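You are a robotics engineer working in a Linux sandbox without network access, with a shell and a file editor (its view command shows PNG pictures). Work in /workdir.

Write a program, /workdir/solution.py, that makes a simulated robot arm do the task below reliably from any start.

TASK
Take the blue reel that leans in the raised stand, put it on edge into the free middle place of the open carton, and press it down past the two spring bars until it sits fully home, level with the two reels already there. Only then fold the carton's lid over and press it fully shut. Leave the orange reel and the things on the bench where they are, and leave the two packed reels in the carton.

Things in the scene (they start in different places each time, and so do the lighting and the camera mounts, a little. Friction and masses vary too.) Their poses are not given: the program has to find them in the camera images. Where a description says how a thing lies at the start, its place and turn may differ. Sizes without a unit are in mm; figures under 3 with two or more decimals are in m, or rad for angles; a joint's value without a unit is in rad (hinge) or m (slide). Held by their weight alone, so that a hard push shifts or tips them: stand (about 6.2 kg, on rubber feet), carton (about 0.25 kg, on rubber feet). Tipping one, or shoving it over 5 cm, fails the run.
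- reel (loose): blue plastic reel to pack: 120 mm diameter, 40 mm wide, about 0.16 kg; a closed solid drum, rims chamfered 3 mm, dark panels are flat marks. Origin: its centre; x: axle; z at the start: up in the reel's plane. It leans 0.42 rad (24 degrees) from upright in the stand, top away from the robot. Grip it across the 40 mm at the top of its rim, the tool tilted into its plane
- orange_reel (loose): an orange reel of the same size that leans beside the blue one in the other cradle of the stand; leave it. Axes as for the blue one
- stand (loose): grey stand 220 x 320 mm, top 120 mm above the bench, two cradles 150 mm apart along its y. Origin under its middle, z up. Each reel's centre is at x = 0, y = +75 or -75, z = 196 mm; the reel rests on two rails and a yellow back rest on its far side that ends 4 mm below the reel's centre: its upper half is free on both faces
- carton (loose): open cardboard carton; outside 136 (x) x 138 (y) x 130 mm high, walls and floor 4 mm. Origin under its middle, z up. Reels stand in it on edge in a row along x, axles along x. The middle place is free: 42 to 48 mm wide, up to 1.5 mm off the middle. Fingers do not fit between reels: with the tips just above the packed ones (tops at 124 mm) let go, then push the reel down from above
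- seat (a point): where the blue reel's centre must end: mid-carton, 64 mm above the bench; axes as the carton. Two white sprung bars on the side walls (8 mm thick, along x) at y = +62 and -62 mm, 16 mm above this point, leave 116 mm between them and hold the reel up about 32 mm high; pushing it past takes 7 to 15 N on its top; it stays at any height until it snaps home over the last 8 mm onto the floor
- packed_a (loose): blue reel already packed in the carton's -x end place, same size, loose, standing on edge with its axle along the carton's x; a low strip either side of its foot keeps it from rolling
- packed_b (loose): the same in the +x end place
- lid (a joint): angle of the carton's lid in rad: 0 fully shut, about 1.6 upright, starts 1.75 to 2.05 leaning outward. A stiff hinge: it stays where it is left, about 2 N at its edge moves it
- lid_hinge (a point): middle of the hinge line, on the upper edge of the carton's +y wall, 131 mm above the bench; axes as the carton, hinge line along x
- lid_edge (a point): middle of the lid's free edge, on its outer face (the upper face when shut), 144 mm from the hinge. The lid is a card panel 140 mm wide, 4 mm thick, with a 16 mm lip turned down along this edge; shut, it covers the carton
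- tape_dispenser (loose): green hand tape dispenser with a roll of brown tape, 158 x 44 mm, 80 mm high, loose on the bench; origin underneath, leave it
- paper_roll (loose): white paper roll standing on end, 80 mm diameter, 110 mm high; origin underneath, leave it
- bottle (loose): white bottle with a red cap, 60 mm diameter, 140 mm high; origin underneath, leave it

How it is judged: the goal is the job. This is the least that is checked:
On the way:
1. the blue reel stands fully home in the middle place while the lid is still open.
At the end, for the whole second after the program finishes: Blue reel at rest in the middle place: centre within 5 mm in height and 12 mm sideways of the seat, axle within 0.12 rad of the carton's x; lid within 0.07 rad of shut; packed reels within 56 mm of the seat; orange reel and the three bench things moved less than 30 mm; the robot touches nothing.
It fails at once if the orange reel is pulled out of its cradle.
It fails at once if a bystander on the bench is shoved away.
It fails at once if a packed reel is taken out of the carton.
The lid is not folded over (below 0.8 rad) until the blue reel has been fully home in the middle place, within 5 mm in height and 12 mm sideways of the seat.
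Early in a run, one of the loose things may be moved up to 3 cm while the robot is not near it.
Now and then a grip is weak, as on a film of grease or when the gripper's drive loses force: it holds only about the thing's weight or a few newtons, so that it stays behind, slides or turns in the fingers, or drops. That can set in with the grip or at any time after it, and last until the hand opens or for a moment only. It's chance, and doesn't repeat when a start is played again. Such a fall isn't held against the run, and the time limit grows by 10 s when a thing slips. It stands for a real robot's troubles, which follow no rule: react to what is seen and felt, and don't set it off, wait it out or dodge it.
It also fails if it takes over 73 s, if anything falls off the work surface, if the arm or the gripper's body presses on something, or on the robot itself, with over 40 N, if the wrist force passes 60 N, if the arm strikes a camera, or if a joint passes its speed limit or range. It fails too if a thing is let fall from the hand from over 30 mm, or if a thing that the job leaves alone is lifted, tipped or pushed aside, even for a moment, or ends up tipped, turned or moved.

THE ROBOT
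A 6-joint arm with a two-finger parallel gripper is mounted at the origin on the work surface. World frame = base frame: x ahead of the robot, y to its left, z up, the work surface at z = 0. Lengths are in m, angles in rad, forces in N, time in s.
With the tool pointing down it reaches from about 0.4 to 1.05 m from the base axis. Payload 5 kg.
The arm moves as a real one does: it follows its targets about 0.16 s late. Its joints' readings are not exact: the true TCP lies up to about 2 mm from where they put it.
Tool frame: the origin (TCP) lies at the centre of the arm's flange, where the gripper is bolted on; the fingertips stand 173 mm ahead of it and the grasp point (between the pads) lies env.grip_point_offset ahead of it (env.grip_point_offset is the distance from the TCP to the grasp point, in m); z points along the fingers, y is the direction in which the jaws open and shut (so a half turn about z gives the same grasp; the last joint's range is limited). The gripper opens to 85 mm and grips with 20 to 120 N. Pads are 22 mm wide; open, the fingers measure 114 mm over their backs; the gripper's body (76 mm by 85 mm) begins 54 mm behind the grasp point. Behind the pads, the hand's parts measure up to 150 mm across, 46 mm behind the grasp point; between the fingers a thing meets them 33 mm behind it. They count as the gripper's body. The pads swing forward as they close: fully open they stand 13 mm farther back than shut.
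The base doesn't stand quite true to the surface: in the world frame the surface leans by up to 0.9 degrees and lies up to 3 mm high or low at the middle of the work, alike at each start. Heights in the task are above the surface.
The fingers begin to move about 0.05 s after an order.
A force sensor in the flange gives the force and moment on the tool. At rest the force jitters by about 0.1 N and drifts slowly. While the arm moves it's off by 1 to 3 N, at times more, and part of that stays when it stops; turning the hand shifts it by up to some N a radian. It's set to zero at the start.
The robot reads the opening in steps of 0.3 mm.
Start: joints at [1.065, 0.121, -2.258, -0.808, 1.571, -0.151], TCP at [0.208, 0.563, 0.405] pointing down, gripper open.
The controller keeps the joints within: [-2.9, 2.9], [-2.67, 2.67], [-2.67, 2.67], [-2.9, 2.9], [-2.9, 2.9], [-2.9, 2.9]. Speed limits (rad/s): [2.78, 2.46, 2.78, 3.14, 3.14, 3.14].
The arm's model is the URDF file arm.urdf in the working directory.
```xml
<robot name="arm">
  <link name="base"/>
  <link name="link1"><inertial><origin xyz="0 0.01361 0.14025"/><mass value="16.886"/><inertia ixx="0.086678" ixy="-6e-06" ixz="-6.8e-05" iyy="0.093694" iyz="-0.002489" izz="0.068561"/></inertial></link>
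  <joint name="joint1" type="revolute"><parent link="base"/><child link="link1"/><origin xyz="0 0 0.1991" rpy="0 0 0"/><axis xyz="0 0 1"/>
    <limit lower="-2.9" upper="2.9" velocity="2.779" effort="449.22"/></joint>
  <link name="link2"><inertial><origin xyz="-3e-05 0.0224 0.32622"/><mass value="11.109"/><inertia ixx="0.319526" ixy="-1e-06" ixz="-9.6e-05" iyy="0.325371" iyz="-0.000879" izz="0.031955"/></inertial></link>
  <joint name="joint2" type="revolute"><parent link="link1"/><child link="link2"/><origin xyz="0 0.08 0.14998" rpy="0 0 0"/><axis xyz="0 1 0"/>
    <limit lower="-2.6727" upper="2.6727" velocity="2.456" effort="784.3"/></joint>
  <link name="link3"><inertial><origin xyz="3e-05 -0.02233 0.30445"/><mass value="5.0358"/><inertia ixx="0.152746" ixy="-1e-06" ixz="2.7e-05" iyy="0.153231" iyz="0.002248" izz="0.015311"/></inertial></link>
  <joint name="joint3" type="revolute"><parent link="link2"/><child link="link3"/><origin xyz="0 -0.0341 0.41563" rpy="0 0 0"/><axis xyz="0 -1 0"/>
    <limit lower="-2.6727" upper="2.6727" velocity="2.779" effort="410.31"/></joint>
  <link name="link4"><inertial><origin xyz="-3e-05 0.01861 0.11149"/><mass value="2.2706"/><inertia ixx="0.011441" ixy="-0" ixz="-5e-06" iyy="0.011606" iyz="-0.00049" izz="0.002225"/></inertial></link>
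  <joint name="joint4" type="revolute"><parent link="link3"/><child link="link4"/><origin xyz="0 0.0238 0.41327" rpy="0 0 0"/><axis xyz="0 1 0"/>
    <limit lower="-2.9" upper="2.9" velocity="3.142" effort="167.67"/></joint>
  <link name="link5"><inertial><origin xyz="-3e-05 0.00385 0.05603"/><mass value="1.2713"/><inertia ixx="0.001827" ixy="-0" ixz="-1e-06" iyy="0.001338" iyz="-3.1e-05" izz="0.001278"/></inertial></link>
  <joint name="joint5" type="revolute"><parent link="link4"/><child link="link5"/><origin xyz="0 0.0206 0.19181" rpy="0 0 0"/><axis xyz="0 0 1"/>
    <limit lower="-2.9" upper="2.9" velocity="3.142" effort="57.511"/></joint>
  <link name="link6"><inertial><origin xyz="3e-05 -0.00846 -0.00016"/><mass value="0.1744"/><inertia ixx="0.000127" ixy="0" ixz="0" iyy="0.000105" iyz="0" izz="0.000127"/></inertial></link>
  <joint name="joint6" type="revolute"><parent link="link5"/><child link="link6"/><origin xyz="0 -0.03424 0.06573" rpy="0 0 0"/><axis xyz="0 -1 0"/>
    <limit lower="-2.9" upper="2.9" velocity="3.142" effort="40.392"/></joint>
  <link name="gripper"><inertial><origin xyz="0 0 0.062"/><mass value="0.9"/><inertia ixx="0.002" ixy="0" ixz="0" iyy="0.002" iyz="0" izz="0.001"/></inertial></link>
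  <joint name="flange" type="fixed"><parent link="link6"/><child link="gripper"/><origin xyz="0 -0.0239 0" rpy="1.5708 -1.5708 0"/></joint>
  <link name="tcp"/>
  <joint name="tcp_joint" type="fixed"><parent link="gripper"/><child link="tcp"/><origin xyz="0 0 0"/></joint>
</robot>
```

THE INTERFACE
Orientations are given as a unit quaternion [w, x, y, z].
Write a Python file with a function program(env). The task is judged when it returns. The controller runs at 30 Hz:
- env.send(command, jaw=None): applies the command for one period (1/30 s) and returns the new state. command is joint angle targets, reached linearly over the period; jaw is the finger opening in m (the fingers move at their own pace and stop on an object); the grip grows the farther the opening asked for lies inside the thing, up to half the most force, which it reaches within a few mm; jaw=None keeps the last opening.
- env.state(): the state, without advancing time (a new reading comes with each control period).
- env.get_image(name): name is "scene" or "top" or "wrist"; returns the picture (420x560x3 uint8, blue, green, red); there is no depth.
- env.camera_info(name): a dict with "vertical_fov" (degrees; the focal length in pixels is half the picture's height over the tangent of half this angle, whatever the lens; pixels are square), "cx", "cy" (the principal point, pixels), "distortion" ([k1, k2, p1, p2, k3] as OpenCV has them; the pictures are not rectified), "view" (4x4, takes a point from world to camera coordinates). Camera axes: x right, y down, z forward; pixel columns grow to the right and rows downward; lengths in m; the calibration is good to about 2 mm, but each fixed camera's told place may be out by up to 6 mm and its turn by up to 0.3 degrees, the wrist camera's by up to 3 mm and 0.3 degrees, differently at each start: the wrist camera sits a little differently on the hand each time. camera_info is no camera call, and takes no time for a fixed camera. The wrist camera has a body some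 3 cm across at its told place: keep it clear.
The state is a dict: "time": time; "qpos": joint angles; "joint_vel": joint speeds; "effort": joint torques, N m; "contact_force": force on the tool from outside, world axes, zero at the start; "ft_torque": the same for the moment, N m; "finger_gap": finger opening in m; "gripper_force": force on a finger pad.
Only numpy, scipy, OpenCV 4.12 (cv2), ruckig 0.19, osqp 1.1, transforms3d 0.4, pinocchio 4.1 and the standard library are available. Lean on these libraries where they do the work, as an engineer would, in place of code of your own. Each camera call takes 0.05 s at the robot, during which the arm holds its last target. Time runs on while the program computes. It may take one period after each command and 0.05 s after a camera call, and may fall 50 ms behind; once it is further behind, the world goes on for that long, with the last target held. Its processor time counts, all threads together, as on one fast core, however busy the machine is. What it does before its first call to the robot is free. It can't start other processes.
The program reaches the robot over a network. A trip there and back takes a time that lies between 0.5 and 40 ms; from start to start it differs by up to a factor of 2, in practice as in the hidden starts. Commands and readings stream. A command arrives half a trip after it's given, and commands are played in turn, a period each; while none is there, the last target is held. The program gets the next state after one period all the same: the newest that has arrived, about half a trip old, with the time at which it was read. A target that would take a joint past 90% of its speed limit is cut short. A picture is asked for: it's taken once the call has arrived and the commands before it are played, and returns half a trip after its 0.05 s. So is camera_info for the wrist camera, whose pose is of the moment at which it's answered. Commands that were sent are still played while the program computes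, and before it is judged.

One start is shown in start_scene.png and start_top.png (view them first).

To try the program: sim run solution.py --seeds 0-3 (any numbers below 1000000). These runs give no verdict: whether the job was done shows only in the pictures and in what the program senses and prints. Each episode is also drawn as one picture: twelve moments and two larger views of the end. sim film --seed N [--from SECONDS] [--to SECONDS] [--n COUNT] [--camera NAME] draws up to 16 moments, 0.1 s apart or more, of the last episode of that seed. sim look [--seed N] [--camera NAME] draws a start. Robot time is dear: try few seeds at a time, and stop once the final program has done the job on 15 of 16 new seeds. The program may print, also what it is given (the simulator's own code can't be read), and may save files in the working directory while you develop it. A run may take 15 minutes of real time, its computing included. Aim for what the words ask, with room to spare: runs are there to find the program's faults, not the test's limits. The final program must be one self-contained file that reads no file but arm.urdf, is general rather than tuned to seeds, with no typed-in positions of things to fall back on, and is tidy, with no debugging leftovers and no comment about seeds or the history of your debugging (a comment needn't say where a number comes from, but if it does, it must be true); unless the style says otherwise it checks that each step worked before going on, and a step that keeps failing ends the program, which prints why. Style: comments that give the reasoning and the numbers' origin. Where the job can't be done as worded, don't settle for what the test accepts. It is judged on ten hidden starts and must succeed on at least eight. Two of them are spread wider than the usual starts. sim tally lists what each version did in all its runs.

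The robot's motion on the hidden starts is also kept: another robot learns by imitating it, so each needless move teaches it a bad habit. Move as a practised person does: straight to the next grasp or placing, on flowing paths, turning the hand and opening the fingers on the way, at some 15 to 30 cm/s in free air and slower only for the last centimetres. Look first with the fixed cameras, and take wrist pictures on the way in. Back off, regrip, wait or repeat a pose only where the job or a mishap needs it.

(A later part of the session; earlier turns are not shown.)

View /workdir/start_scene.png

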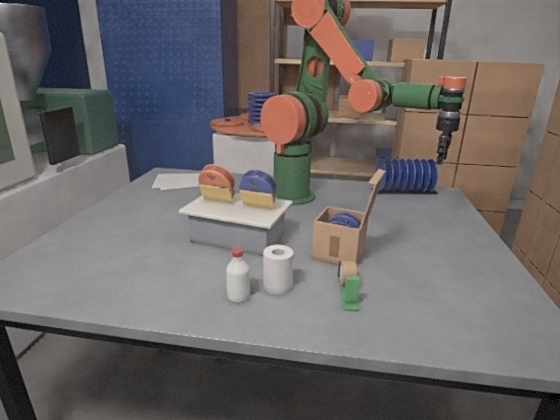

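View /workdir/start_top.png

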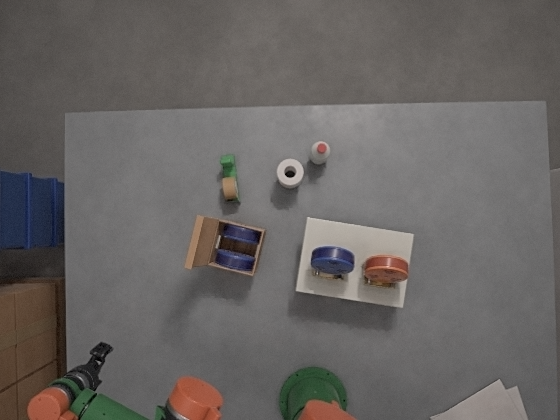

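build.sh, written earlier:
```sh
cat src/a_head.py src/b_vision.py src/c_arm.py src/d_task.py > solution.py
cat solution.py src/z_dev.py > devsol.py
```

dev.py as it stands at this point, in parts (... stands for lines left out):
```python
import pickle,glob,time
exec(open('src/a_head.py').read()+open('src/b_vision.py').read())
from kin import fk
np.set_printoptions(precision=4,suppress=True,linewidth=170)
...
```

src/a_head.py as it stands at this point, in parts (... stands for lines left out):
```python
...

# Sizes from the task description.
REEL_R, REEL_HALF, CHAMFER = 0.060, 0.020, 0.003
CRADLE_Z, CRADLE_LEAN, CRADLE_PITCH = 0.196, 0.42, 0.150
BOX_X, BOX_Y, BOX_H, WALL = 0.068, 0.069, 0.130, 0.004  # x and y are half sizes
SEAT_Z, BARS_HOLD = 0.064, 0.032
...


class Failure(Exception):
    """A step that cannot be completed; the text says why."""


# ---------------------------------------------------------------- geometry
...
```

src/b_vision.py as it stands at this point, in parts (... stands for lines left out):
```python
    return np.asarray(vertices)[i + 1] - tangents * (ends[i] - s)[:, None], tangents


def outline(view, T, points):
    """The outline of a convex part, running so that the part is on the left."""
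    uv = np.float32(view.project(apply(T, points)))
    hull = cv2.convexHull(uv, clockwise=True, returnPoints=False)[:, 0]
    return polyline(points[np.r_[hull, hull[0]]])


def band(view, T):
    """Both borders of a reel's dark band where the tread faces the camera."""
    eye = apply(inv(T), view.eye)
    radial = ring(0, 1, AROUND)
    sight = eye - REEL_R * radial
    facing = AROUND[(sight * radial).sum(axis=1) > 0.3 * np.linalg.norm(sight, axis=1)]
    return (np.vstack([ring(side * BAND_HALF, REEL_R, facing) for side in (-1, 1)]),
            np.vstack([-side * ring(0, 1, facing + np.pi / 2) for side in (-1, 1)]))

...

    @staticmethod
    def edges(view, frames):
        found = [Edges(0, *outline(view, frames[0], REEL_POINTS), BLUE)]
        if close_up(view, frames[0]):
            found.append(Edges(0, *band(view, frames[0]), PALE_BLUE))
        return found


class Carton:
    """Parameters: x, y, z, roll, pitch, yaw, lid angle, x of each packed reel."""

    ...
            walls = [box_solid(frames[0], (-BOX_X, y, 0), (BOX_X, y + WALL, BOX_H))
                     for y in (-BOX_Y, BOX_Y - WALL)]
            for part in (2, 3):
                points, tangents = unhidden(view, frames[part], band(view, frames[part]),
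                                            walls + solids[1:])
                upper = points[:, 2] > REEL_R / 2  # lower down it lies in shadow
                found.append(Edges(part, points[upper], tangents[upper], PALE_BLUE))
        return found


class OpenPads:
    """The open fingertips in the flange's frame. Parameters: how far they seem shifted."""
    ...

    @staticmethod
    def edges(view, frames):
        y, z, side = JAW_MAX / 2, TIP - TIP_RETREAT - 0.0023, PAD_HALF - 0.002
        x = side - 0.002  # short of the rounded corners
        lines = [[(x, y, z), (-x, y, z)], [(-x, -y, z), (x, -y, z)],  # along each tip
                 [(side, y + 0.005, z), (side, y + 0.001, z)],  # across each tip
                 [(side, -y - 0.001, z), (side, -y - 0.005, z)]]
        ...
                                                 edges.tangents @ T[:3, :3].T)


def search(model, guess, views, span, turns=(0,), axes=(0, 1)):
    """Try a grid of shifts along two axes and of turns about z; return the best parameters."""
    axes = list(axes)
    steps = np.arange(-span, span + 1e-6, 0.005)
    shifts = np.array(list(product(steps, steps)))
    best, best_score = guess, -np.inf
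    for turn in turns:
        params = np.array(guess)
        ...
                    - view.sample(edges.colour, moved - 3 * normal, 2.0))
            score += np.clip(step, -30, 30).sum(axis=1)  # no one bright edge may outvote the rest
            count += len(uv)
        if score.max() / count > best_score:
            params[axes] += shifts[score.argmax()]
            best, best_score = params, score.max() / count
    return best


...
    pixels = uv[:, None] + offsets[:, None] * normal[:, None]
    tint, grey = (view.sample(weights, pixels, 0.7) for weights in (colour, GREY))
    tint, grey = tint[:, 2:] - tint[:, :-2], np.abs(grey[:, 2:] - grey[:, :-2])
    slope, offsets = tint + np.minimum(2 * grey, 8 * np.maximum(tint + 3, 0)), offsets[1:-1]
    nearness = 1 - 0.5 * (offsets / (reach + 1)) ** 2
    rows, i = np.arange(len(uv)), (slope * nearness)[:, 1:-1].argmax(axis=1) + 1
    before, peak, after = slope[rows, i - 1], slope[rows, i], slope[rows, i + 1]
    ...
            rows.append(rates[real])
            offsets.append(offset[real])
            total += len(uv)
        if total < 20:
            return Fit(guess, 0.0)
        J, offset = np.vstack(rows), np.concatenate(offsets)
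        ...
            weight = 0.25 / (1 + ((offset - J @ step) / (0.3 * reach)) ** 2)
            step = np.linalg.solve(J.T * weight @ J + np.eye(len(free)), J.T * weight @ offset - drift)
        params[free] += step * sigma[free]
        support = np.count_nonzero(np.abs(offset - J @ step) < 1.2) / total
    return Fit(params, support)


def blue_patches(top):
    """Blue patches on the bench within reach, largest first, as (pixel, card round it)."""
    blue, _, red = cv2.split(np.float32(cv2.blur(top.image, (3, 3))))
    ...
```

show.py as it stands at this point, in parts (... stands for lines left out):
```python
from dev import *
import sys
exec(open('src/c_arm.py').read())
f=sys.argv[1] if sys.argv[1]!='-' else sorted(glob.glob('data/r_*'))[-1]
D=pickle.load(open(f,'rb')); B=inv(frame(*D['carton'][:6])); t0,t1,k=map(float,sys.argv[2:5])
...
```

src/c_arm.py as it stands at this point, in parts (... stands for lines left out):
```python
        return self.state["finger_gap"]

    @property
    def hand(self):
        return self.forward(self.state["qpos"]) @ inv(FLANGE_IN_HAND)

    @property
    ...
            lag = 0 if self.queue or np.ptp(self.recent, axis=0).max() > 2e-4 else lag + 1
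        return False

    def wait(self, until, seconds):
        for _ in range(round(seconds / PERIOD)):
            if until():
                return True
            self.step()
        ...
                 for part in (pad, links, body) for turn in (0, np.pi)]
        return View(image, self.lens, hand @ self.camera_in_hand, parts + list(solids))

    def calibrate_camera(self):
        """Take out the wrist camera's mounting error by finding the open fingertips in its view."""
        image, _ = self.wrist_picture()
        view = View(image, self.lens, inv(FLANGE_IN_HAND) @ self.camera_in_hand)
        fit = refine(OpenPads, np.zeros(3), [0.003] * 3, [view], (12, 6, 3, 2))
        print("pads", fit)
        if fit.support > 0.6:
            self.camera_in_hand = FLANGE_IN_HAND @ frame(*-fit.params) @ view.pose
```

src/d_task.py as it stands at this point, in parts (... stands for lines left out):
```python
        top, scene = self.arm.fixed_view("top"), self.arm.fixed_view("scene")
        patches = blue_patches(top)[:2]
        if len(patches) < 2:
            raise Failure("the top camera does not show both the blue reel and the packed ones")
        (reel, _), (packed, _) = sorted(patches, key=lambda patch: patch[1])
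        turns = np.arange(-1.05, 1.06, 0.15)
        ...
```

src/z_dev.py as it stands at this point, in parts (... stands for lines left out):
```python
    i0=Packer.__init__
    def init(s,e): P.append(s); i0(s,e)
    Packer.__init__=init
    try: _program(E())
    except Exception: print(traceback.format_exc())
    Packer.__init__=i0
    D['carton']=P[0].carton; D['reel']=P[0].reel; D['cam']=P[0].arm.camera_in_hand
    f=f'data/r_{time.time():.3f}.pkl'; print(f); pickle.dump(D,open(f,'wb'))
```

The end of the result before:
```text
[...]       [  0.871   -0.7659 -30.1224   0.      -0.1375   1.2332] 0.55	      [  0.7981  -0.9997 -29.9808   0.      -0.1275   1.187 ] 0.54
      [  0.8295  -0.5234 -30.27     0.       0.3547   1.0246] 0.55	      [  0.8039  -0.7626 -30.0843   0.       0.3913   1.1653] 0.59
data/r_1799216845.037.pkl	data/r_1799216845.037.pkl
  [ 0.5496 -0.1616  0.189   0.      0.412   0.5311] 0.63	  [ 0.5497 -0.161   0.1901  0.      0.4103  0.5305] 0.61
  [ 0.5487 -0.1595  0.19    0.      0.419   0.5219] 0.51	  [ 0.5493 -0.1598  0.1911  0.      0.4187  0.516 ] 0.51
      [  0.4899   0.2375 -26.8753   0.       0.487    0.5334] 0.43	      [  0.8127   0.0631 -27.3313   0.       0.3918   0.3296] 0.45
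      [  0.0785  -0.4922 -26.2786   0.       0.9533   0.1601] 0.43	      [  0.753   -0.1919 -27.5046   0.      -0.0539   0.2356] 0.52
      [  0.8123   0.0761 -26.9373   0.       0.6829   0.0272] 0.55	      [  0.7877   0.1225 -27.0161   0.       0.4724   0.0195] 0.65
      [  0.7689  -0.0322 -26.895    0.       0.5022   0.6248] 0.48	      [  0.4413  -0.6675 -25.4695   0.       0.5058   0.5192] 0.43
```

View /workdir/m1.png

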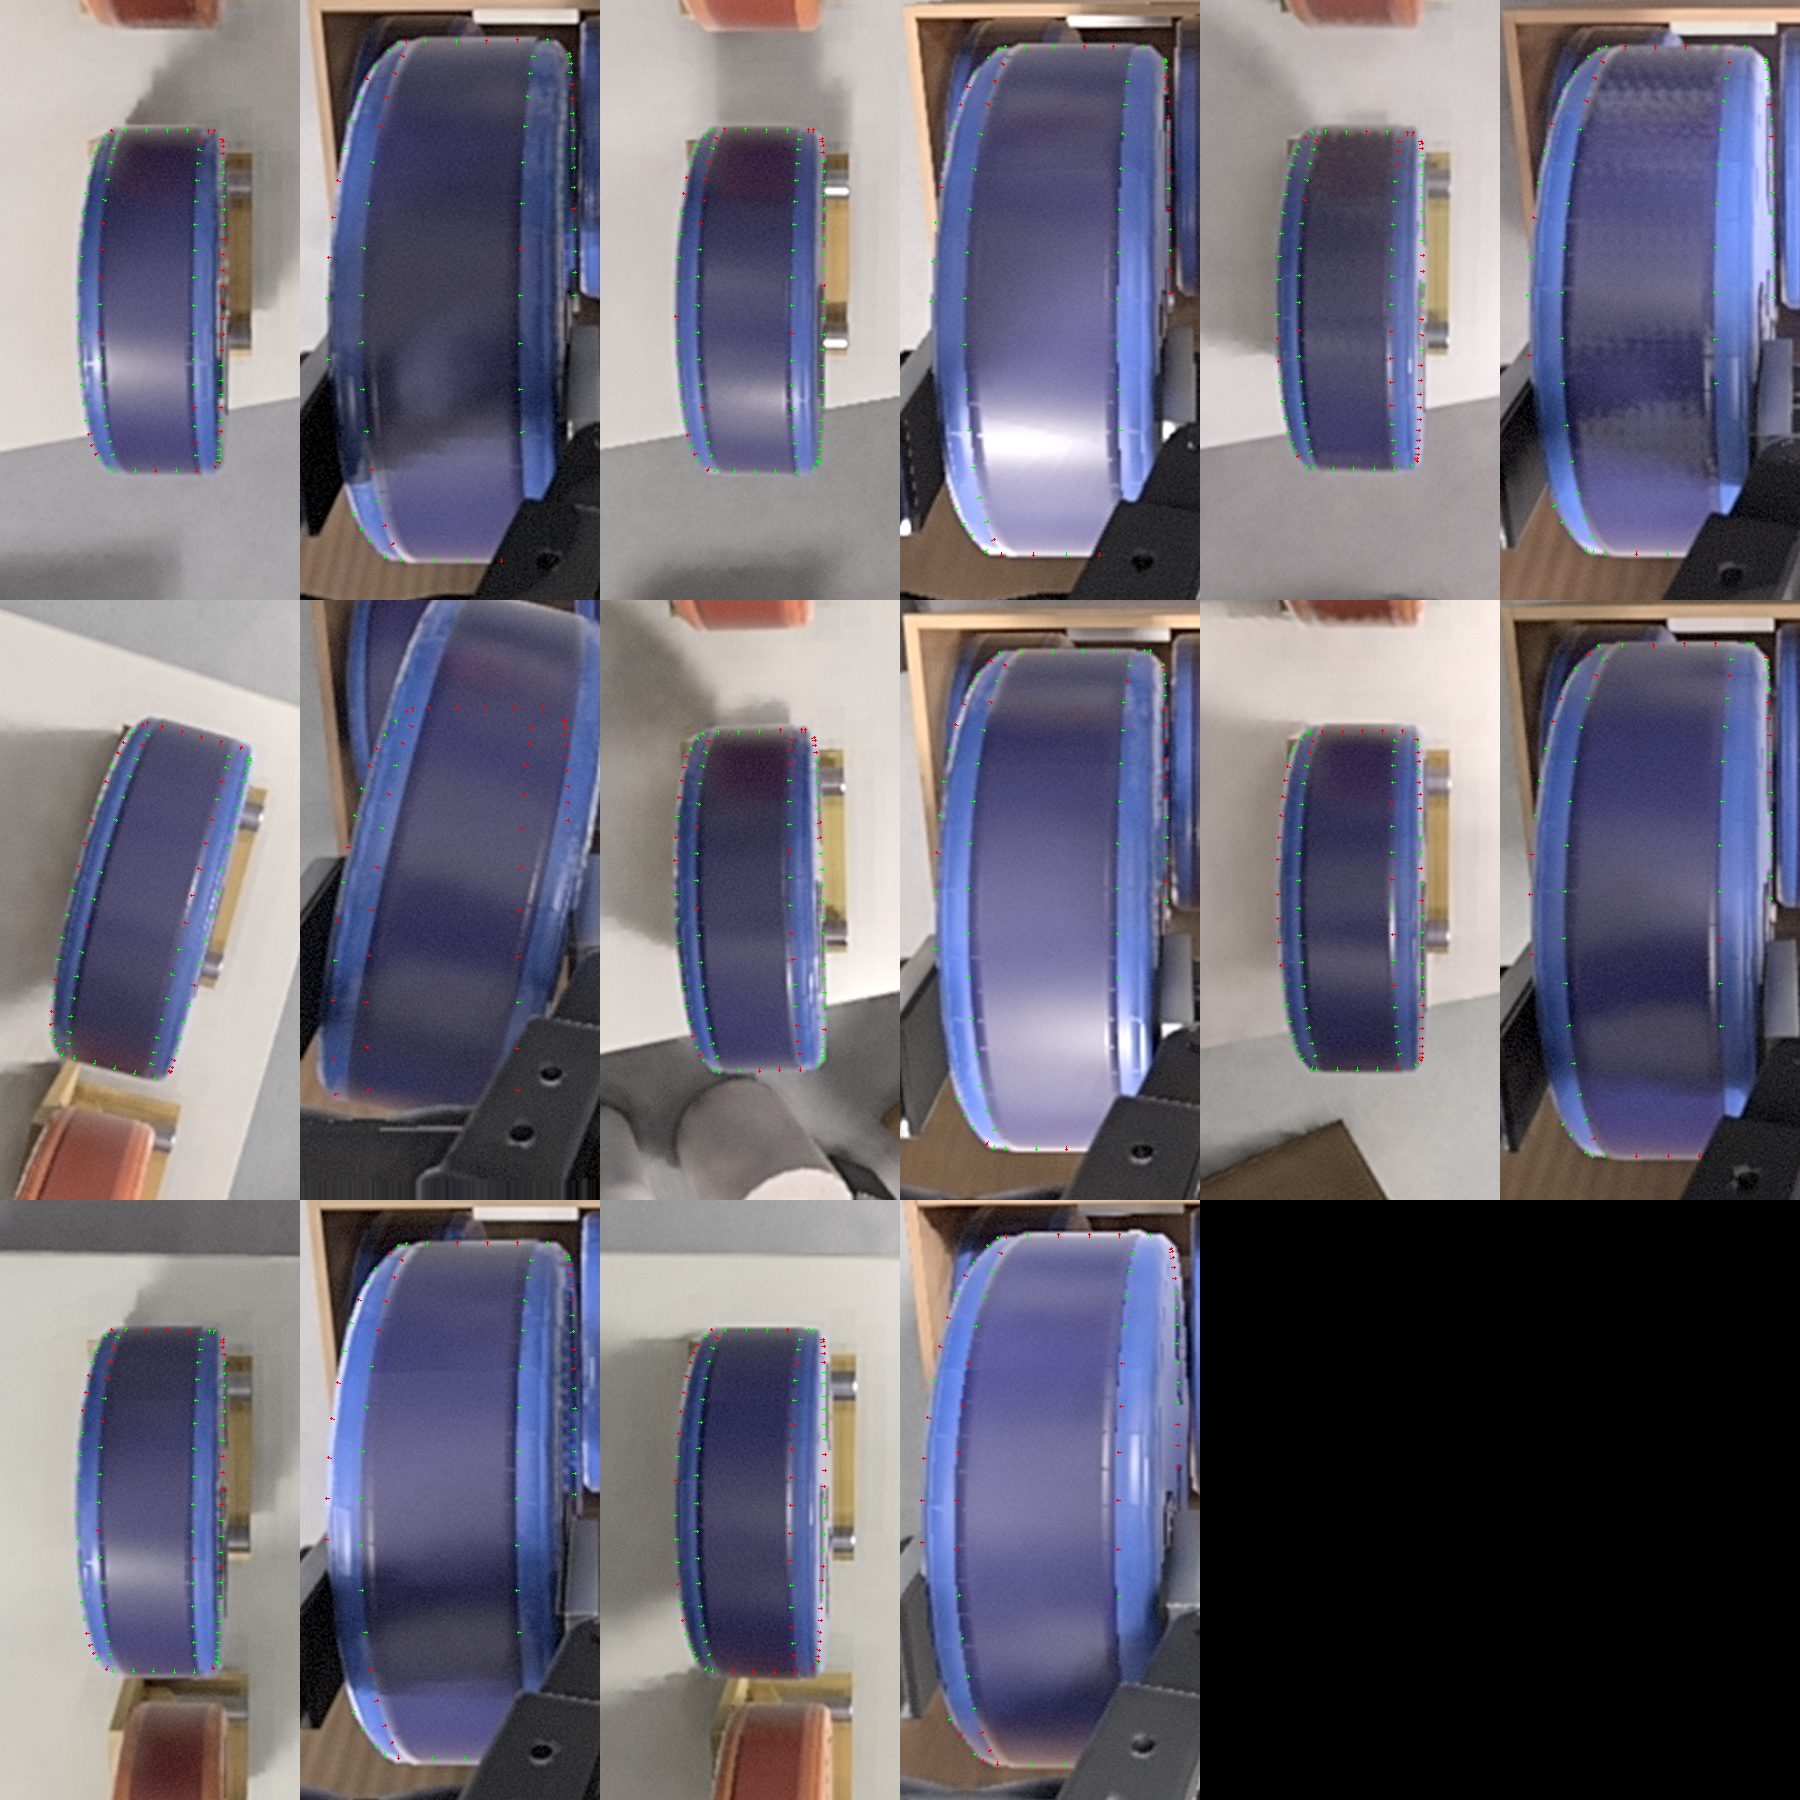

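```bash
cd /workdir; python - <<'E'
s=open('src/a_head.py').read()
s=s.replace('''    """A step that cannot be completed; the text says why."""
''','''    """The job cannot go on; the text says why."""


class Mishap(Exception):
    """The reel is not where it should be; find it and try again."""
''')
open('src/a_head.py','w').write(s)

s=open('src/b_vision.py').read()
s=s.replace("def outline(view, T, points):","def outline(view, T, points, spacing=0.007):").replace("polyline(points[np.r_[hull, hull[0]]])","polyline(points[np.r_[hull, hull[0]]], spacing)")
s=s.replace("REEL_POINTS), BLUE)]","REEL_POINTS, 0.004), BLUE)]")
s=s.replace('''def band(view, T):
    """Both borders of a reel's dark band where the tread faces the camera."""''','''def band(view, T, spread=np.pi):
    """Both borders of a reel's dark band, where it faces the camera within `spread` of the top."""''')
s=s.replace('''    facing = AROUND[(sight * radial).sum(axis=1) > 0.3 * np.linalg.norm(sight, axis=1)]
''','''    incidence = (sight * radial).sum(axis=1) / np.linalg.norm(sight, axis=1)
    facing = AROUND[(incidence > 0.3) & (np.abs(AROUND) <= spread)]
''')
a=s.index("                points, tangents = unhidden(view, frames[part], band("); b=s.index("        return found\n\n\nclass OpenPads")
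s=s[:a]+'''                edge = band(view, frames[part], 1.0)  # lower down it lies in shadow
                found.append(Edges(part, *unhidden(view, frames[part], edge, walls + solids[1:]),
                                   PALE_BLUE))
'''+s[b:]
s=s.replace('''class Carton:''','''class SunkReel(Reel):
    """A reel between the packed ones: only the top of its band can be told from them."""

    @staticmethod
    def edges(view, frames):
        return [Edges(0, *band(view, frames[0], 0.8), PALE_BLUE)]


class Carton:''')
s=s.replace('''        y, z, side = JAW_MAX / 2, TIP - TIP_RETREAT - 0.0023, PAD_HALF - 0.002
        x = side - 0.002  # short of the rounded corners
''','''        # The pads' outline shows about 2 mm inside their nominal size (mean over several mounts;
        # with this, heights seen and heights felt agree).
        y, z, side = JAW_MAX / 2, TIP - TIP_RETREAT - 0.0023, PAD_HALF - 0.002
        x = side - 0.002  # short of the rounded corners
''')
s=s.replace('''    slope, offsets = tint + np.minimum(2 * grey, 8 * np.maximum(tint + 3, 0)), offsets[1:-1]
''','''    # A shiny tread loses its colour towards its outline, so only a wrong tint vetoes a step.
    slope, offsets = tint + np.minimum(2 * grey, 8 * np.maximum(tint + 3, 0)), offsets[1:-1]
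''')
s=s.replace("if total < 20:","if total < 16:").replace("< 1.2) / total","< 1.5) / total")
s=s.replace('''def search(model''','''def best(fits):
    return max(fits, key=lambda fit: fit.support)


def search(model''').replace("best, best_score = guess, -np.inf","winner, top_score = guess, -np.inf").replace("> best_score:","> top_score:").replace("best, best_score = params, score.max() / count\n    return best","winner, top_score = params, score.max() / count\n    return winner")
s=s[:s.index("def blue_patches")]+'''def contrast(view, first, second):
    """How much one colour channel exceeds another, whatever the brightness."""
    image = np.float32(cv2.blur(view.image, (3, 3)))
    return (image[..., first] - image[..., second]) / (image[..., first] + image[..., second] + 20)


def patches(top, mask):
    """Reel-sized patches of a mask in the top view, largest first, as (centre, bounding box)."""
    pixel = (top.eye[2] - BOX_H) / top.K[0, 0]
    bridge = np.ones((int(0.065 / pixel),) * 2, np.uint8)  # joins the packed reels over their gap
    mask = cv2.morphologyEx(np.uint8(mask), cv2.MORPH_CLOSE, bridge)
    _, _, stats, centres = cv2.connectedComponentsWithStats(mask)
    found = []
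    for i in np.argsort(-stats[1:, cv2.CC_STAT_AREA]) + 1:
        x, y, _ = top.at_height(centres[i], BOX_H)[0]
        # Stock behind and beside the arm is blue too: keep to the part of the bench ahead of it.
        if 0.002 < stats[i, cv2.CC_STAT_AREA] * pixel ** 2 < 0.04 and 0.25 < x < 1.05 and abs(y) < 0.6:
            found.append((centres[i], stats[i, :4]))
    return found

'''
open('src/b_vision.py','w').write(s)

s=open('src/c_arm.py').read()
s=s.replace('''        print("pads", fit)
        if fit.support > 0.6:
            self.camera_in_hand = FLANGE_IN_HAND @ frame(*-fit.params) @ view.pose
''','''        if fit.support > 0.6:
            self.camera_in_hand = FLANGE_IN_HAND @ frame(*-fit.params) @ view.pose
        return fit.support > 0.6
''')
s=s.replace('''    def calibrate_camera(self):
''','''    def calibrate_camera(self, image):
''').replace("        image, _ = self.wrist_picture()\n        view = View(image, self.lens, inv(F","        view = View(image, self.lens, inv(F")
a=s.index("    def halt("); b=s.index("    def step(")
s=s[:a]+'''    def stop(self):
        """Go no further than the last target sent."""
        self.queue.clear()
        self.recent.extend([self.WINDOW @ np.array(self.recent)] * len(self.WINDOW))

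    def recoil(self):
        """End a touch. The targets lead the arm and a hard contact gains some 20 N per mm, so
        the target is put back at once to 2 mm short of where the arm is."""
        self.queue.clear()
        self.recent.extend([unframe(self.hand @ frame(z=0.002))] * len(self.WINDOW))

'''+s[b:]
s=s.replace('''    def wait(self, until, seconds):
''','''    def wait(self, until, seconds):
        """Carry on with what is queued until the condition holds (True) or time is up."""
''')
s=s.replace('''    @property
    def hand(self):''','''    @property
    def grip_force(self):
        return self.state["gripper_force"]

    @property
    def hand(self):''')
s=s.replace("# m/s\n","# m/s; CREEP is for meeting something hard\n")
open('src/c_arm.py','w').write(s)
E
cat > src/d_task.py <<'E'

# ---------------------------------------------------------------- the job

# On the bars the reel's top stands 32 mm above the packed ones, so with the fingertips 24 mm
# down its faces it can be set on the bars before the tips meet its neighbours.
GRIP_DEPTH = 0.024
SQUEEZE = 0.030  # 10 mm inside the reel: the full 60 N, and a lost reel shows in the gap
RELEASE = 0.056  # 8 mm clear of each face; the arm sways up to 4 mm as it rises
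CRUISE_Z = HINGE_Z + LID_LENGTH + 0.04  # fingertips clear the upright lid, the tallest thing
LID_TOP = HINGE_Z + WALL
GOOD_FIT = 0.45  # sound fits match 0.5 to 0.9 of their edge points, wrong ones about 0.3 or less
ATTEMPTS = 4


class Packer:
    def __init__(self, env):
        self.arm = Arm(env)
        self.start = self.arm.hand
        self.carton = self.carton_from_top = self.reel = None  # model parameters
        self.orange_side = None  # along the blue reel's y; None once that has left its cradle
        self.in_hand = None  # the held reel's frame in the hand's
        self.calibrated = False

    # ------------------------------------------------------------ poses of the hand

    @property
    def box(self):
        return frame(*self.carton[:6])

    @property
    def slot(self):
        """The carton's frame, moved to the middle of the gap between the packed reels."""
        return self.box @ frame(self.carton[7:9].mean())

    def height(self):
        """The fingertips' height above the bench under the carton."""
        return apply(inv(self.slot), self.arm.hand[:3, 3])[2]

    def over_reel(self, clearance):
        """Fingertips this far above the reel's rim. They keep 1.5 mm to the side away from the
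        back rest, so that closing tips the reel off the rest instead of wedging it there."""
        return frame(*self.reel) @ frame(-0.0015, 0, REEL_R + clearance)

    def holding(self, reel):
        """The hand's pose that puts the held reel at this frame."""
        return reel @ inv(self.in_hand)

    def over_slot(self, clearance):
        """The held reel's underside this far above the packed reels' tops."""
        return self.holding(self.slot @ frame(z=PACKED_TOP + REEL_R + clearance))

    def on_lid(self, angle, radius):
        """Upright shut fingers against the lid's outer face: their side meets its edge while it
        leans outward, the corner of their tips meets it `radius` from the hinge after that."""
        corner, edge = apply(frame(0, BOX_Y, HINGE_Z, -angle), [(0, -radius, WALL), (0, -LID_LENGTH, WALL)])
        return self.box @ frame(0, max(corner[1], edge[1]) + PAD_HALF, corner[2])

    # ------------------------------------------------------------ looking

    def survey(self):
        """Find the carton and the reel with the fixed cameras, to about a centimetre."""
        top, scene = self.arm.fixed_view("top"), self.arm.fixed_view("scene")
        tint = contrast(top, 0, 2)  # the bench is near 0, reels above 0.15, card below -0.12
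        blue = patches(top, tint > 0.15)[:2]
        if len(blue) < 2:
            raise Failure("the top camera does not show both the blue reel and the packed ones")

        def card_around(patch):
            u, v, width, height = patch[1]
            return np.mean(tint[max(v - 4, 0):v + height + 4, max(u - 4, 0):u + width + 4] < -0.12)

        (reel, _), (packed, _) = sorted(blue, key=card_around)
        guess = np.r_[top.at_height(packed, PACKED_TOP)[0, :2], 0, 0, 0, 0, 1.9, -PACKED_X, PACKED_X]
        guess = search(Carton, guess, [top], 0.02, np.arange(-0.9, 0.91, 0.15))
        carton = refine(Carton, guess, [0.02, 0.02, 0.002, 0, 0, 0.1, 0.15, 0, 0], [top, scene])
        self.carton = carton.params
        self.carton_from_top = self.fit_carton_from_top(top).params

        # From above a leaning reel can look almost round; the line to its neighbour gives its turn.
        centre = top.at_height(reel, CRADLE_Z)[0]
        offsets = [top.at_height(pixel, CRADLE_Z)[0] - centre
                   for pixel, _ in patches(top, contrast(top, 2, 1) > 0.2)]
        offsets = [d for d in offsets if abs(np.linalg.norm(d) - CRADLE_PITCH) < 0.04]
        if not offsets:
            raise Failure("the top camera shows no orange reel beside the blue one")
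        self.orange_side = np.sign(offsets[0][1])
        dx, dy, _ = offsets[0] * self.orange_side
        reel = refine(Reel, np.r_[centre, 0, CRADLE_LEAN, np.arctan2(-dx, dy)],
                      [0.02, 0.02, 0, 0, 0, 0.02], [top], (5, 3, 2))
        self.reel = reel.params
        if min(carton.support, reel.support) < GOOD_FIT:
            raise Failure("the carton or the reel does not match its model in the fixed cameras")

    def fit_carton_from_top(self, top):
        guess = search(Carton, self.carton, [top], 0.045)
        return refine(Carton, guess, [0.02, 0.02, 0, 0, 0, 0.1, 0.02, 0, 0], [top], (5, 3, 2))

    def check_carton_stayed(self):
        """If the carton was moved behind the hand's back, its lid could be in the reel's way."""
        fit = self.fit_carton_from_top(self.arm.fixed_view("top"))
        if fit.support > GOOD_FIT and np.linalg.norm((fit.params - self.carton_from_top)[:2]) > 0.008:
            self.carton, self.carton_from_top = fit.params, fit.params.copy()

    def measure(self, model, guess, sigma, view):
        """Fit a thing in a wrist view. The search covers a 3 cm shove plus the fixed cameras'
        error; other turns cost time, so they are tried only if the fit is not clearly right."""
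        fit = refine(model, search(model, guess, [view], 0.045), sigma, [view])
        if fit.support < 0.65:
            turned = search(model, guess, [view], 0.045, (-0.3, -0.15, 0.15, 0.3))
            fit = best([fit, refine(model, turned, sigma, [view])])
        return fit

    def measure_carton(self, view):
        fit = self.measure(Carton, self.carton,
                           [0.02, 0.02, 0.006, 0.004, 0.004, 0.1, 0.05, 0.002, 0.002], view)
        if fit.support > GOOD_FIT:
            self.carton = fit.params
        return fit.support > GOOD_FIT

    def measure_reel(self):
        """In its cradle the reel's height and lean are known better than one view tells them."""
        z, lean = (0.001, 0.005) if self.orange_side else (0.005, 0.05)
        fit = self.measure(Reel, self.reel, [0.02, 0.02, z, 0, lean, 0.1],
                           self.arm.wrist_view(*self.arm.wrist_picture()))
        if fit.support > GOOD_FIT:
            self.reel = fit.params
        return fit.support > GOOD_FIT

    def measure_held(self, image):
        """Update where the reel sits in the fingers; return how far it has shifted. The pads
        keep it square, but it can slide or swing in its own plane."""
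        view, before = self.arm.wrist_view(image, np.eye(4)), self.in_hand
        guess = search(Reel, unframe(before), [view], 0.03, axes=(1, 2))
        fit = refine(Reel, guess, [0.001, 0.01, 0.01, 0, 0.003, 0.005], [view], (12, 6, 3, 2))
        if fit.support > GOOD_FIT:
            self.in_hand = frame(*fit.params[:3])
        return np.linalg.norm((self.in_hand - before)[:3, 3])

    def measure_both(self):
        """Reel and carton from one picture: what is left of the camera's error cancels."""
        image, hand = self.arm.wrist_picture()
        self.measure_held(image)
        return self.measure_carton(self.arm.wrist_view(image, hand, [reel_solid(hand @ self.in_hand, 0.003)]))

    # ------------------------------------------------------------ fetching the reel

    def fly_to_reel(self):
        """Swing over the carton, which lies on the way, and measure its gap while the empty hand
        leaves it in full view; then on to above the reel, turning the hand all along."""
        arm = self.arm
        above = self.over_reel(max(0.09, CRUISE_Z - self.reel[2] - REEL_R))
        start = unframe(arm.hand)
        way, turn = self.carton[:2] - start[:2], 0.65 * (self.reel[5] - start[5])
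        # Be at full height 0.23 m short of the carton: lid 0.15, half the hand 0.06, and room.
        share = max(1 - 0.23 / np.linalg.norm(way), 0)
        over_carton = frame(*self.carton[:2], CRUISE_Z, 0, 0, start[5] + turn)
        arm.add(frame(*(start[:2] + share * way), CRUISE_Z, 0, 0, start[5] + share * turn), FAST)
        arm.add(over_carton, FAST)
        arm.add(above, FAST)
        arm.add(self.over_reel(0.05), BRISK)
        arm.run(lambda: arm.within(over_carton, 0.025))
        image, hand = arm.wrist_picture()
        self.calibrated = self.calibrated or arm.calibrate_camera(image)
        if self.measure_carton(arm.wrist_view(image, hand)) and self.orange_side:
            self.reel[2] = self.carton[2] + CRADLE_Z  # the carton has shown the bench's height
        arm.run(lambda: arm.within(above, 0.085))
        if self.measure_reel():
            arm.redirect()
            arm.add(self.over_reel(max(0.07, CRUISE_Z - self.reel[2] - REEL_R)), BRISK)

    def grasp(self):
        """Come down in the reel's plane, correct by a last picture, and close."""
        arm = self.arm
        arm.add(self.over_reel(0.005), BRISK)
        arm.run(lambda: arm.within(self.over_reel(0), 0.068))
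        if not self.measure_reel():
            arm.stop()
            raise Mishap("the wrist camera does not find the reel where it was")
        arm.zero_force()
        arm.redirect()
        grip = self.over_reel(-GRIP_DEPTH)
        arm.add(self.over_reel(0.005), 0.12)
        arm.add(grip, 0.09)
        arm.run(lambda: arm.within(grip, 0.008) or np.linalg.norm(arm.force) > 10)
        if np.linalg.norm(arm.force) > 10:
            arm.recoil()
            raise Mishap("the fingers met something on the way to the reel")
        arm.jaw = SQUEEZE
        arm.wait(lambda: arm.gap < 0.07 and arm.within(grip, 0.002), 0.2)
        self.check_carton_stayed()  # costs no time: the fingers are still closing
        arm.wait(lambda: arm.grip_force > 40, 0.7)
        # Held square the gap reads 39 mm; a reel caught askew stays askew and reads wider.
        if abs(arm.gap - 0.039) > 0.002 or arm.grip_force < 20:
            raise Mishap(f"poor grip: {arm.gap * 1000:.0f} mm, {arm.grip_force:.0f} N")
        self.in_hand = frame(z=GRIP_DEPTH - REEL_R)
        self.measure_held(arm.wrist_picture()[0])

    def dropped(self):
        return self.arm.gap < 0.036

    def run_holding(self, until):
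        """Like Arm.run, but give up as soon as the fingers close on nothing."""
        met = self.arm.run(lambda: self.dropped() or until())
        if self.dropped():
            self.arm.redirect()
            raise Mishap("the reel slipped out of the fingers")
        return met

    def carry(self):
        """Draw the reel out in its own plane and swing it to above the carton, righting it."""
        arm = self.arm
        seat, grip = frame(*self.reel), arm.hand
        lifted = seat @ frame(-0.003, 0, 0.08)  # 24 mm more than it takes to clear the back rest
        start, end = unframe(lifted), unframe(self.over_slot(0.06) @ self.in_hand)
        if self.orange_side:
            # Reels fit in spheres of 63 mm radius: 0.14 m between centres passes the orange one.
            orange, way = apply(seat, (0, self.orange_side * CRADLE_PITCH, 0)), (end - start)[:2]
            abreast = (orange[:2] - start[:2]) @ way / (way @ way)
            shares, z = [0.5 * abreast, min(1.4 * abreast, 0.9)] if abreast > 0 else [], orange[2] + 0.14
        else:
            shares, z = [0, 1], CRUISE_Z + REEL_R  # from wherever it fell: over everything
        arm.add(self.holding(lifted), BRISK)
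        for share in shares:
            via = start + share * (end - start)
            arm.add(self.holding(frame(*via[:2], z, *via[3:])), FAST)
        arm.add(self.over_slot(0.06), FAST)
        arm.add(self.over_slot(0.03), SLOW)

        # A grip that has begun to give is put right here, where the reel can still be set down.
        self.run_holding(lambda: not arm.within(grip, 0.025) or arm.grip_force < 20)
        if self.measure_held(arm.wrist_picture()[0]) > 0.006 or arm.grip_force < 20:
            arm.stop()
            arm.add(self.holding(seat @ frame(z=0.003)), 2 * SLOW)
            self.run_holding(lambda: False)
            raise Mishap("the reel was sliding in the fingers and has been set down again")

        self.run_holding(lambda: arm.within(self.over_slot(0.06), 0.035))
        if self.measure_both():
            arm.redirect()
            arm.add(self.over_slot(0.04), 2 * SLOW)

    # ------------------------------------------------------------ packing it

    def insert(self):
        """Line the reel up by a last picture, lower it on to the spring bars and let go."""
        arm = self.arm
        for _ in range(3):
            arm.add(self.over_slot(0.012), SLOW)
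            self.run_holding(lambda: arm.within(self.over_slot(0), 0.034))
            if self.measure_both() and self.lower_to_bars():
                arm.jaw = RELEASE
                if not arm.wait(lambda: arm.gap > 0.043, 1.0):
                    raise Failure("the fingers do not open")
                return
            arm.redirect()
            arm.add(self.over_slot(0.04), 2 * SLOW)
            self.run_holding(lambda: False)
        raise Failure("the reel will not go between the packed ones")

    def lower_to_bars(self):
        arm = self.arm
        # 3 mm into the bars, so it does not drop when let go; tips 4 mm above the packed reels.
        centre = max(SEAT_Z + BARS_HOLD - 0.003, PACKED_TOP + 0.004 + self.in_hand[2, 3])
        end = self.holding(self.slot @ frame(z=centre))
        arm.zero_force()
        arm.redirect()
        arm.add(self.over_slot(0.01), SLOW)
        arm.add(self.over_slot(-0.008), SLOW)  # until past both 3 mm chamfers
        arm.add(end @ frame(z=0.02), 2 * SLOW)
        arm.add(end, SLOW)
        # Above the bars nothing should resist; the bars themselves give way at 15 N at most.
        if self.run_holding(lambda: arm.within(end, 0.012) or np.linalg.norm(arm.force) > 7):
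            if not arm.within(end, 0.012):
                arm.recoil()
                return False
        self.run_holding(lambda: arm.within(end, 0.0025) or np.linalg.norm(arm.force) > 20)
        arm.stop()
        return True

    def press_on(self, level, travel_force):
        """Run the queued push until it meets something hard; say whether that was at `level`.

        Until the last 3 mm only more than `travel_force` counts as hard, then 6 N does.
        """
        arm = self.arm
        arm.add(frame(*arm.queue[-1]) @ frame(z=-0.010), CREEP)
        met = arm.run(lambda: np.linalg.norm(arm.force) > (travel_force if self.height() > level + 0.003 else 6))
        error = self.height() - level
        arm.recoil()
        return met and abs(error) < 0.004, error

    def press_home(self):
        """Shut the fingers just above the reel and push until it stands on the carton's floor.

        The shut tips are narrower than the gap, so a hard stop level with the packed reels can
        only be the blue reel, fully home.
        """
        arm = self.arm
        top = PACKED_TOP + BARS_HOLD
        for _ in range(2):
            arm.add(self.slot @ frame(z=top + 0.008), 2 * SLOW)
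            arm.run(lambda: abs(self.height() - top - 0.01) < 0.011)  # open tips stand 5 mm back
            arm.jaw = 0.0
            if not arm.wait(lambda: arm.gap < 0.034, 1.0):
                arm.jaw = RELEASE
                top += 0.02  # they closed on the reel: it stands higher than it should
                continue
            arm.zero_force()
            arm.add(self.slot @ frame(z=PACKED_TOP + 0.005), SLOW)
            home, error = self.press_on(PACKED_TOP, 28)  # the bars take up to 15 N
            arm.add(self.slot @ frame(z=top), BRISK)
            if home:
                print(f"Reel home: its top felt {error * 1000:+.1f} mm from the packed reels' level.")
                return
            if error < 0:
                raise Mishap("the fingers felt no reel in the middle place")
            arm.run()
        raise Failure("the reel will not go down past the spring bars")

    def shut_lid(self):
        """Reach over the lid, then draw it down along its arc and press it on to the carton.

        2 N straight at the lid's edge is about what would tip the light carton. The fingertips
        therefore spiral in towards the hinge, so that their friction holds the carton down.
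        """
        arm = self.arm
        for _ in range(2):
            angle = self.carton[Carton.LID_ANGLE]
            edge = self.on_lid(angle, LID_LENGTH)
            arm.add(edge @ frame(0, -0.065, 0.025), FAST)  # clear of the lip, for the hand's body too
            arm.add(edge @ frame(0, 0.022, 0.032), 0.2)
            arm.add(self.on_lid(angle + 0.15, 0.134), BRISK)
            for a in np.linspace(angle, 0.03, 20):  # 0.03 rad leaves 4 mm for the last creep
                arm.add(self.on_lid(a, np.interp(a, (0.9, 1.9), (0.118, 0.132))),
                        np.interp(a, (0, 0.4), (0.04, BRISK)))
            shut, error = self.press_on(LID_TOP, 14)
            arm.add(arm.hand @ frame(z=0.06 if shut else CRUISE_Z - self.height()), BRISK)
            arm.run()
            if shut:
                print(f"Lid shut: its top felt {error * 1000:+.1f} mm from its shut level.")
                return
            self.find_lid()
        raise Failure("the lid does not shut")

    # ------------------------------------------------------------ after a mishap

    def find_lid(self):
        views = [self.arm.fixed_view("scene"), self.arm.wrist_view(*self.arm.wrist_picture())]
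        fit = best(refine(Carton, np.r_[self.carton[:6], angle, self.carton[7:]],
                          [0.01, 0.01, 0, 0, 0, 0.1, 0.15, 0, 0], views, (12, 6, 3))
                   for angle in np.arange(0.1, 2.2, 0.2))
        self.carton = fit.params

    def recover(self):
        """Find the reel again, nearest places first. Return whether it is in the middle place;
        if it is not, leave the open hand on its way to it."""
        arm = self.arm
        arm.jaw = JAW_MAX
        arm.wait(lambda: arm.gap > 0.05, 0.5)
        hand = frame(*arm.recent[-1])
        if np.linalg.norm((hand - self.slot)[:2, 3]) < 0.05:
            if self.reel_in_slot():
                return True
        elif np.linalg.norm((hand - self.over_reel(0))[:3, 3]) < 0.12:
            arm.add(self.over_reel(0.06), BRISK)
            arm.run()
            if self.measure_reel():
                return False
        self.find_fallen_reel()
        self.fly_to_reel()
        return False

    def reel_in_slot(self):
        arm = self.arm
        arm.add(self.slot @ frame(z=max(self.height(), 0.2)), BRISK)
        arm.run()
        view = arm.wrist_view(*arm.wrist_picture())
        self.measure_carton(view)
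        fit = best(refine(SunkReel, unframe(self.slot @ frame(z=z)), [0.003, 0.003, 0.005, 0, 0, 0], [view])
                   for z in (SEAT_Z, SEAT_Z + BARS_HOLD / 2, SEAT_Z + BARS_HOLD))
        return fit.support > 0.6

    def find_fallen_reel(self):
        """Take the arm out of the fixed cameras' view and find the reel once it has stopped."""
        arm = self.arm
        here, aside = unframe(arm.hand), unframe(self.start)
        arm.add(frame(*here[:2], max(here[2], CRUISE_Z), *here[3:]), FAST)
        arm.add(frame(*aside[:2], CRUISE_Z, 0, 0, aside[5] / 2), FAST)
        arm.run()
        self.check_carton_stayed()
        pixel = None
        for _ in range(12):
            top = arm.fixed_view("top")
            mask = np.uint8(contrast(top, 0, 2) > 0.15)
            carton = top.project(apply(self.box, corners(*Carton.BODY)))
            cv2.fillConvexPoly(mask, cv2.convexHull(np.int32(carton)), 0)
            found = patches(top, mask)
            if not found:
                raise Failure("the fallen reel is not to be seen on the bench or the stand")
            pixel, before = found[0][0], pixel
            if before is not None and np.linalg.norm(pixel - before) < 0.7:
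                break
            arm.wait(lambda: False, 0.3)
        views, bench = [top, arm.fixed_view("scene")], self.carton[2]
        # It can lean in a cradle, or stand on edge or lie flat on the bench or the stand's top.
        rests = [(CRADLE_Z, CRADLE_LEAN)] + [(floor + z, lean) for floor in (0, STAND_H)
                                             for z, lean in ((REEL_R, 0), (REEL_HALF, np.pi / 2))]
        fit = best(refine(Reel, search(Reel, np.r_[top.at_height(pixel, bench + z)[0], 0, lean, 0], views,
                                       0.015, np.arange(-0.8, 2.3, 0.2)),
                          [0.01, 0.01, 0.01, 0, 0.1, 0.1], views, (6, 4, 2)) for z, lean in rests)
        if abs(fit.params[4]) > 0.7:
            raise Failure("the fallen reel lies flat, and is too wide for the fingers that way")
        if fit.support < GOOD_FIT:
            raise Failure("the fallen reel's pose cannot be made out")
        self.reel, self.orange_side = fit.params, None

    # ------------------------------------------------------------ the whole job

    def pack_reel(self):
        in_slot = False
        for attempt in range(1, ATTEMPTS + 1):
            try:
                if not in_slot:
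                    self.grasp()
                    self.carry()
                    self.insert()
                self.press_home()
                return
            except Mishap as mishap:
                print(f"Attempt {attempt}: {mishap}.")
                if attempt < ATTEMPTS:
                    in_slot = self.recover()
        raise Failure(f"the reel is not packed after {ATTEMPTS} attempts")

    def run(self):
        self.survey()
        self.calibrated = self.arm.calibrate_camera(self.arm.wrist_picture()[0])
        self.fly_to_reel()
        self.pack_reel()
        self.shut_lid()


def program(env):
    try:
        Packer(env).run()
    except Failure as failure:
        print(f"Stopped: {failure}.")
E
sed -i 's/^CRADLE_Z, CRADLE_LEAN, CRADLE_PITCH = 0.196, 0.42, 0.150/STAND_H, CRADLE_Z, CRADLE_LEAN, CRADLE_PITCH = 0.120, 0.196, 0.42, 0.150/' src/a_head.py
python - <<'E'
s=open('/workdir/src/z_dev.py').read()
s=s.replace("    try: _program(E())","""    global refine
    r0=refine
    def rf(m,*a,**k):
        f=r0(m,*a,**k); print(f"  {env.state()['time']:.2f}",m.__name__,f.params,round(f.support,2)); return f
    refine=rf
    try: _program(E())""").replace("    Packer.__init__=i0\n","""    Packer.__init__=i0
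    refine=r0
    A=P[0].arm; p=P[0]
    if p.carton is not None:
        g=p.carton.copy(); g[6]=0; v=A.wrist_view(*A.wrist_picture()); A.fixed_view('scene')
        f=r0(Carton,g,[.01,.01,0,0,0,.1,.02,0,0],[v]); print('end carton shift',(f.params-g)[[0,1,5,6]],round(f.support,2),'max|q6|',max(abs(l[0][5]) for l in D['log']))
""")
open('/workdir/src/z_dev.py','w').write(s)
E
sh build.sh
cat > t4.py <<'E'
# offline: survey on every saved first pair of pictures
import pickle,glob,time,numpy as np,solution as S
np.set_printoptions(precision=3,suppress=True,linewidth=170)
r0=S.refine; sup=[]
def rf(*a,**k):
    f=r0(*a,**k); sup.append(round(float(f.support),2)); return f
S.refine=rf
for f in sorted(glob.glob('data/r_*')):
    D=pickle.load(open(f,'rb'))
    class A:
        def fixed_view(s,n): return S.View(D['pics'][n=='scene'][1],D['info'][n])
    p=S.Packer.__new__(S.Packer); p.arm=A(); sup.clear(); t=time.process_time()
    try: p.survey()
    except S.Failure as e: print(e)
    print(f[-12:],(p.carton-D['carton'])[[0,1,2,5,6]],(p.reel-D['reel'])[[0,1,5]],sup,round(time.process_time()-t,2))
E
python t4.py
```

```text
6624.077.pkl [ 0.005  0.003  0.009 -0.024  1.809] [ 0.007  0.002 -0.038] [0.76, 0.93, 0.69] 0.32
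6774.868.pkl [ 0.001 -0.     0.001 -0.007  2.051] [ 0.003 -0.006  0.011] [0.72, 0.79, 0.73] 0.22
6779.036.pkl [ 0.007  0.005  0.003 -0.002  1.906] [ 0.009 -0.002  0.026] [0.84, 0.76, 0.82] 0.13
6781.734.pkl [-0.002  0.003  0.001 -0.016  1.819] [-0.003  0.005 -0.004] [0.66, 0.81, 0.79] 0.1
6782.347.pkl [-0.001  0.     0.004 -0.02   2.044] [ 0.005  0.    -0.295] [0.81, 0.83, 0.71] 0.14
6832.875.pkl [ 0.003 -0.003  0.002 -0.001  1.872] [-0.001 -0.002 -0.   ] [0.76, 0.83, 0.8] 0.15
6834.353.pkl [ 0.    -0.003  0.002 -0.002  1.819] [-0.001 -0.006  0.091] [0.82, 0.91, 0.71] 0.14
6842.682.pkl [-0.001  0.003  0.001 -0.005  1.785] [ 0.001 -0.004  0.015] [0.63, 0.72, 0.81] 0.14
6845.037.pkl [ 0.001  0.    -0.001 -0.001  1.815] [ 0.003 -0.005 -0.036] [0.74, 0.84, 0.72] 0.14
```

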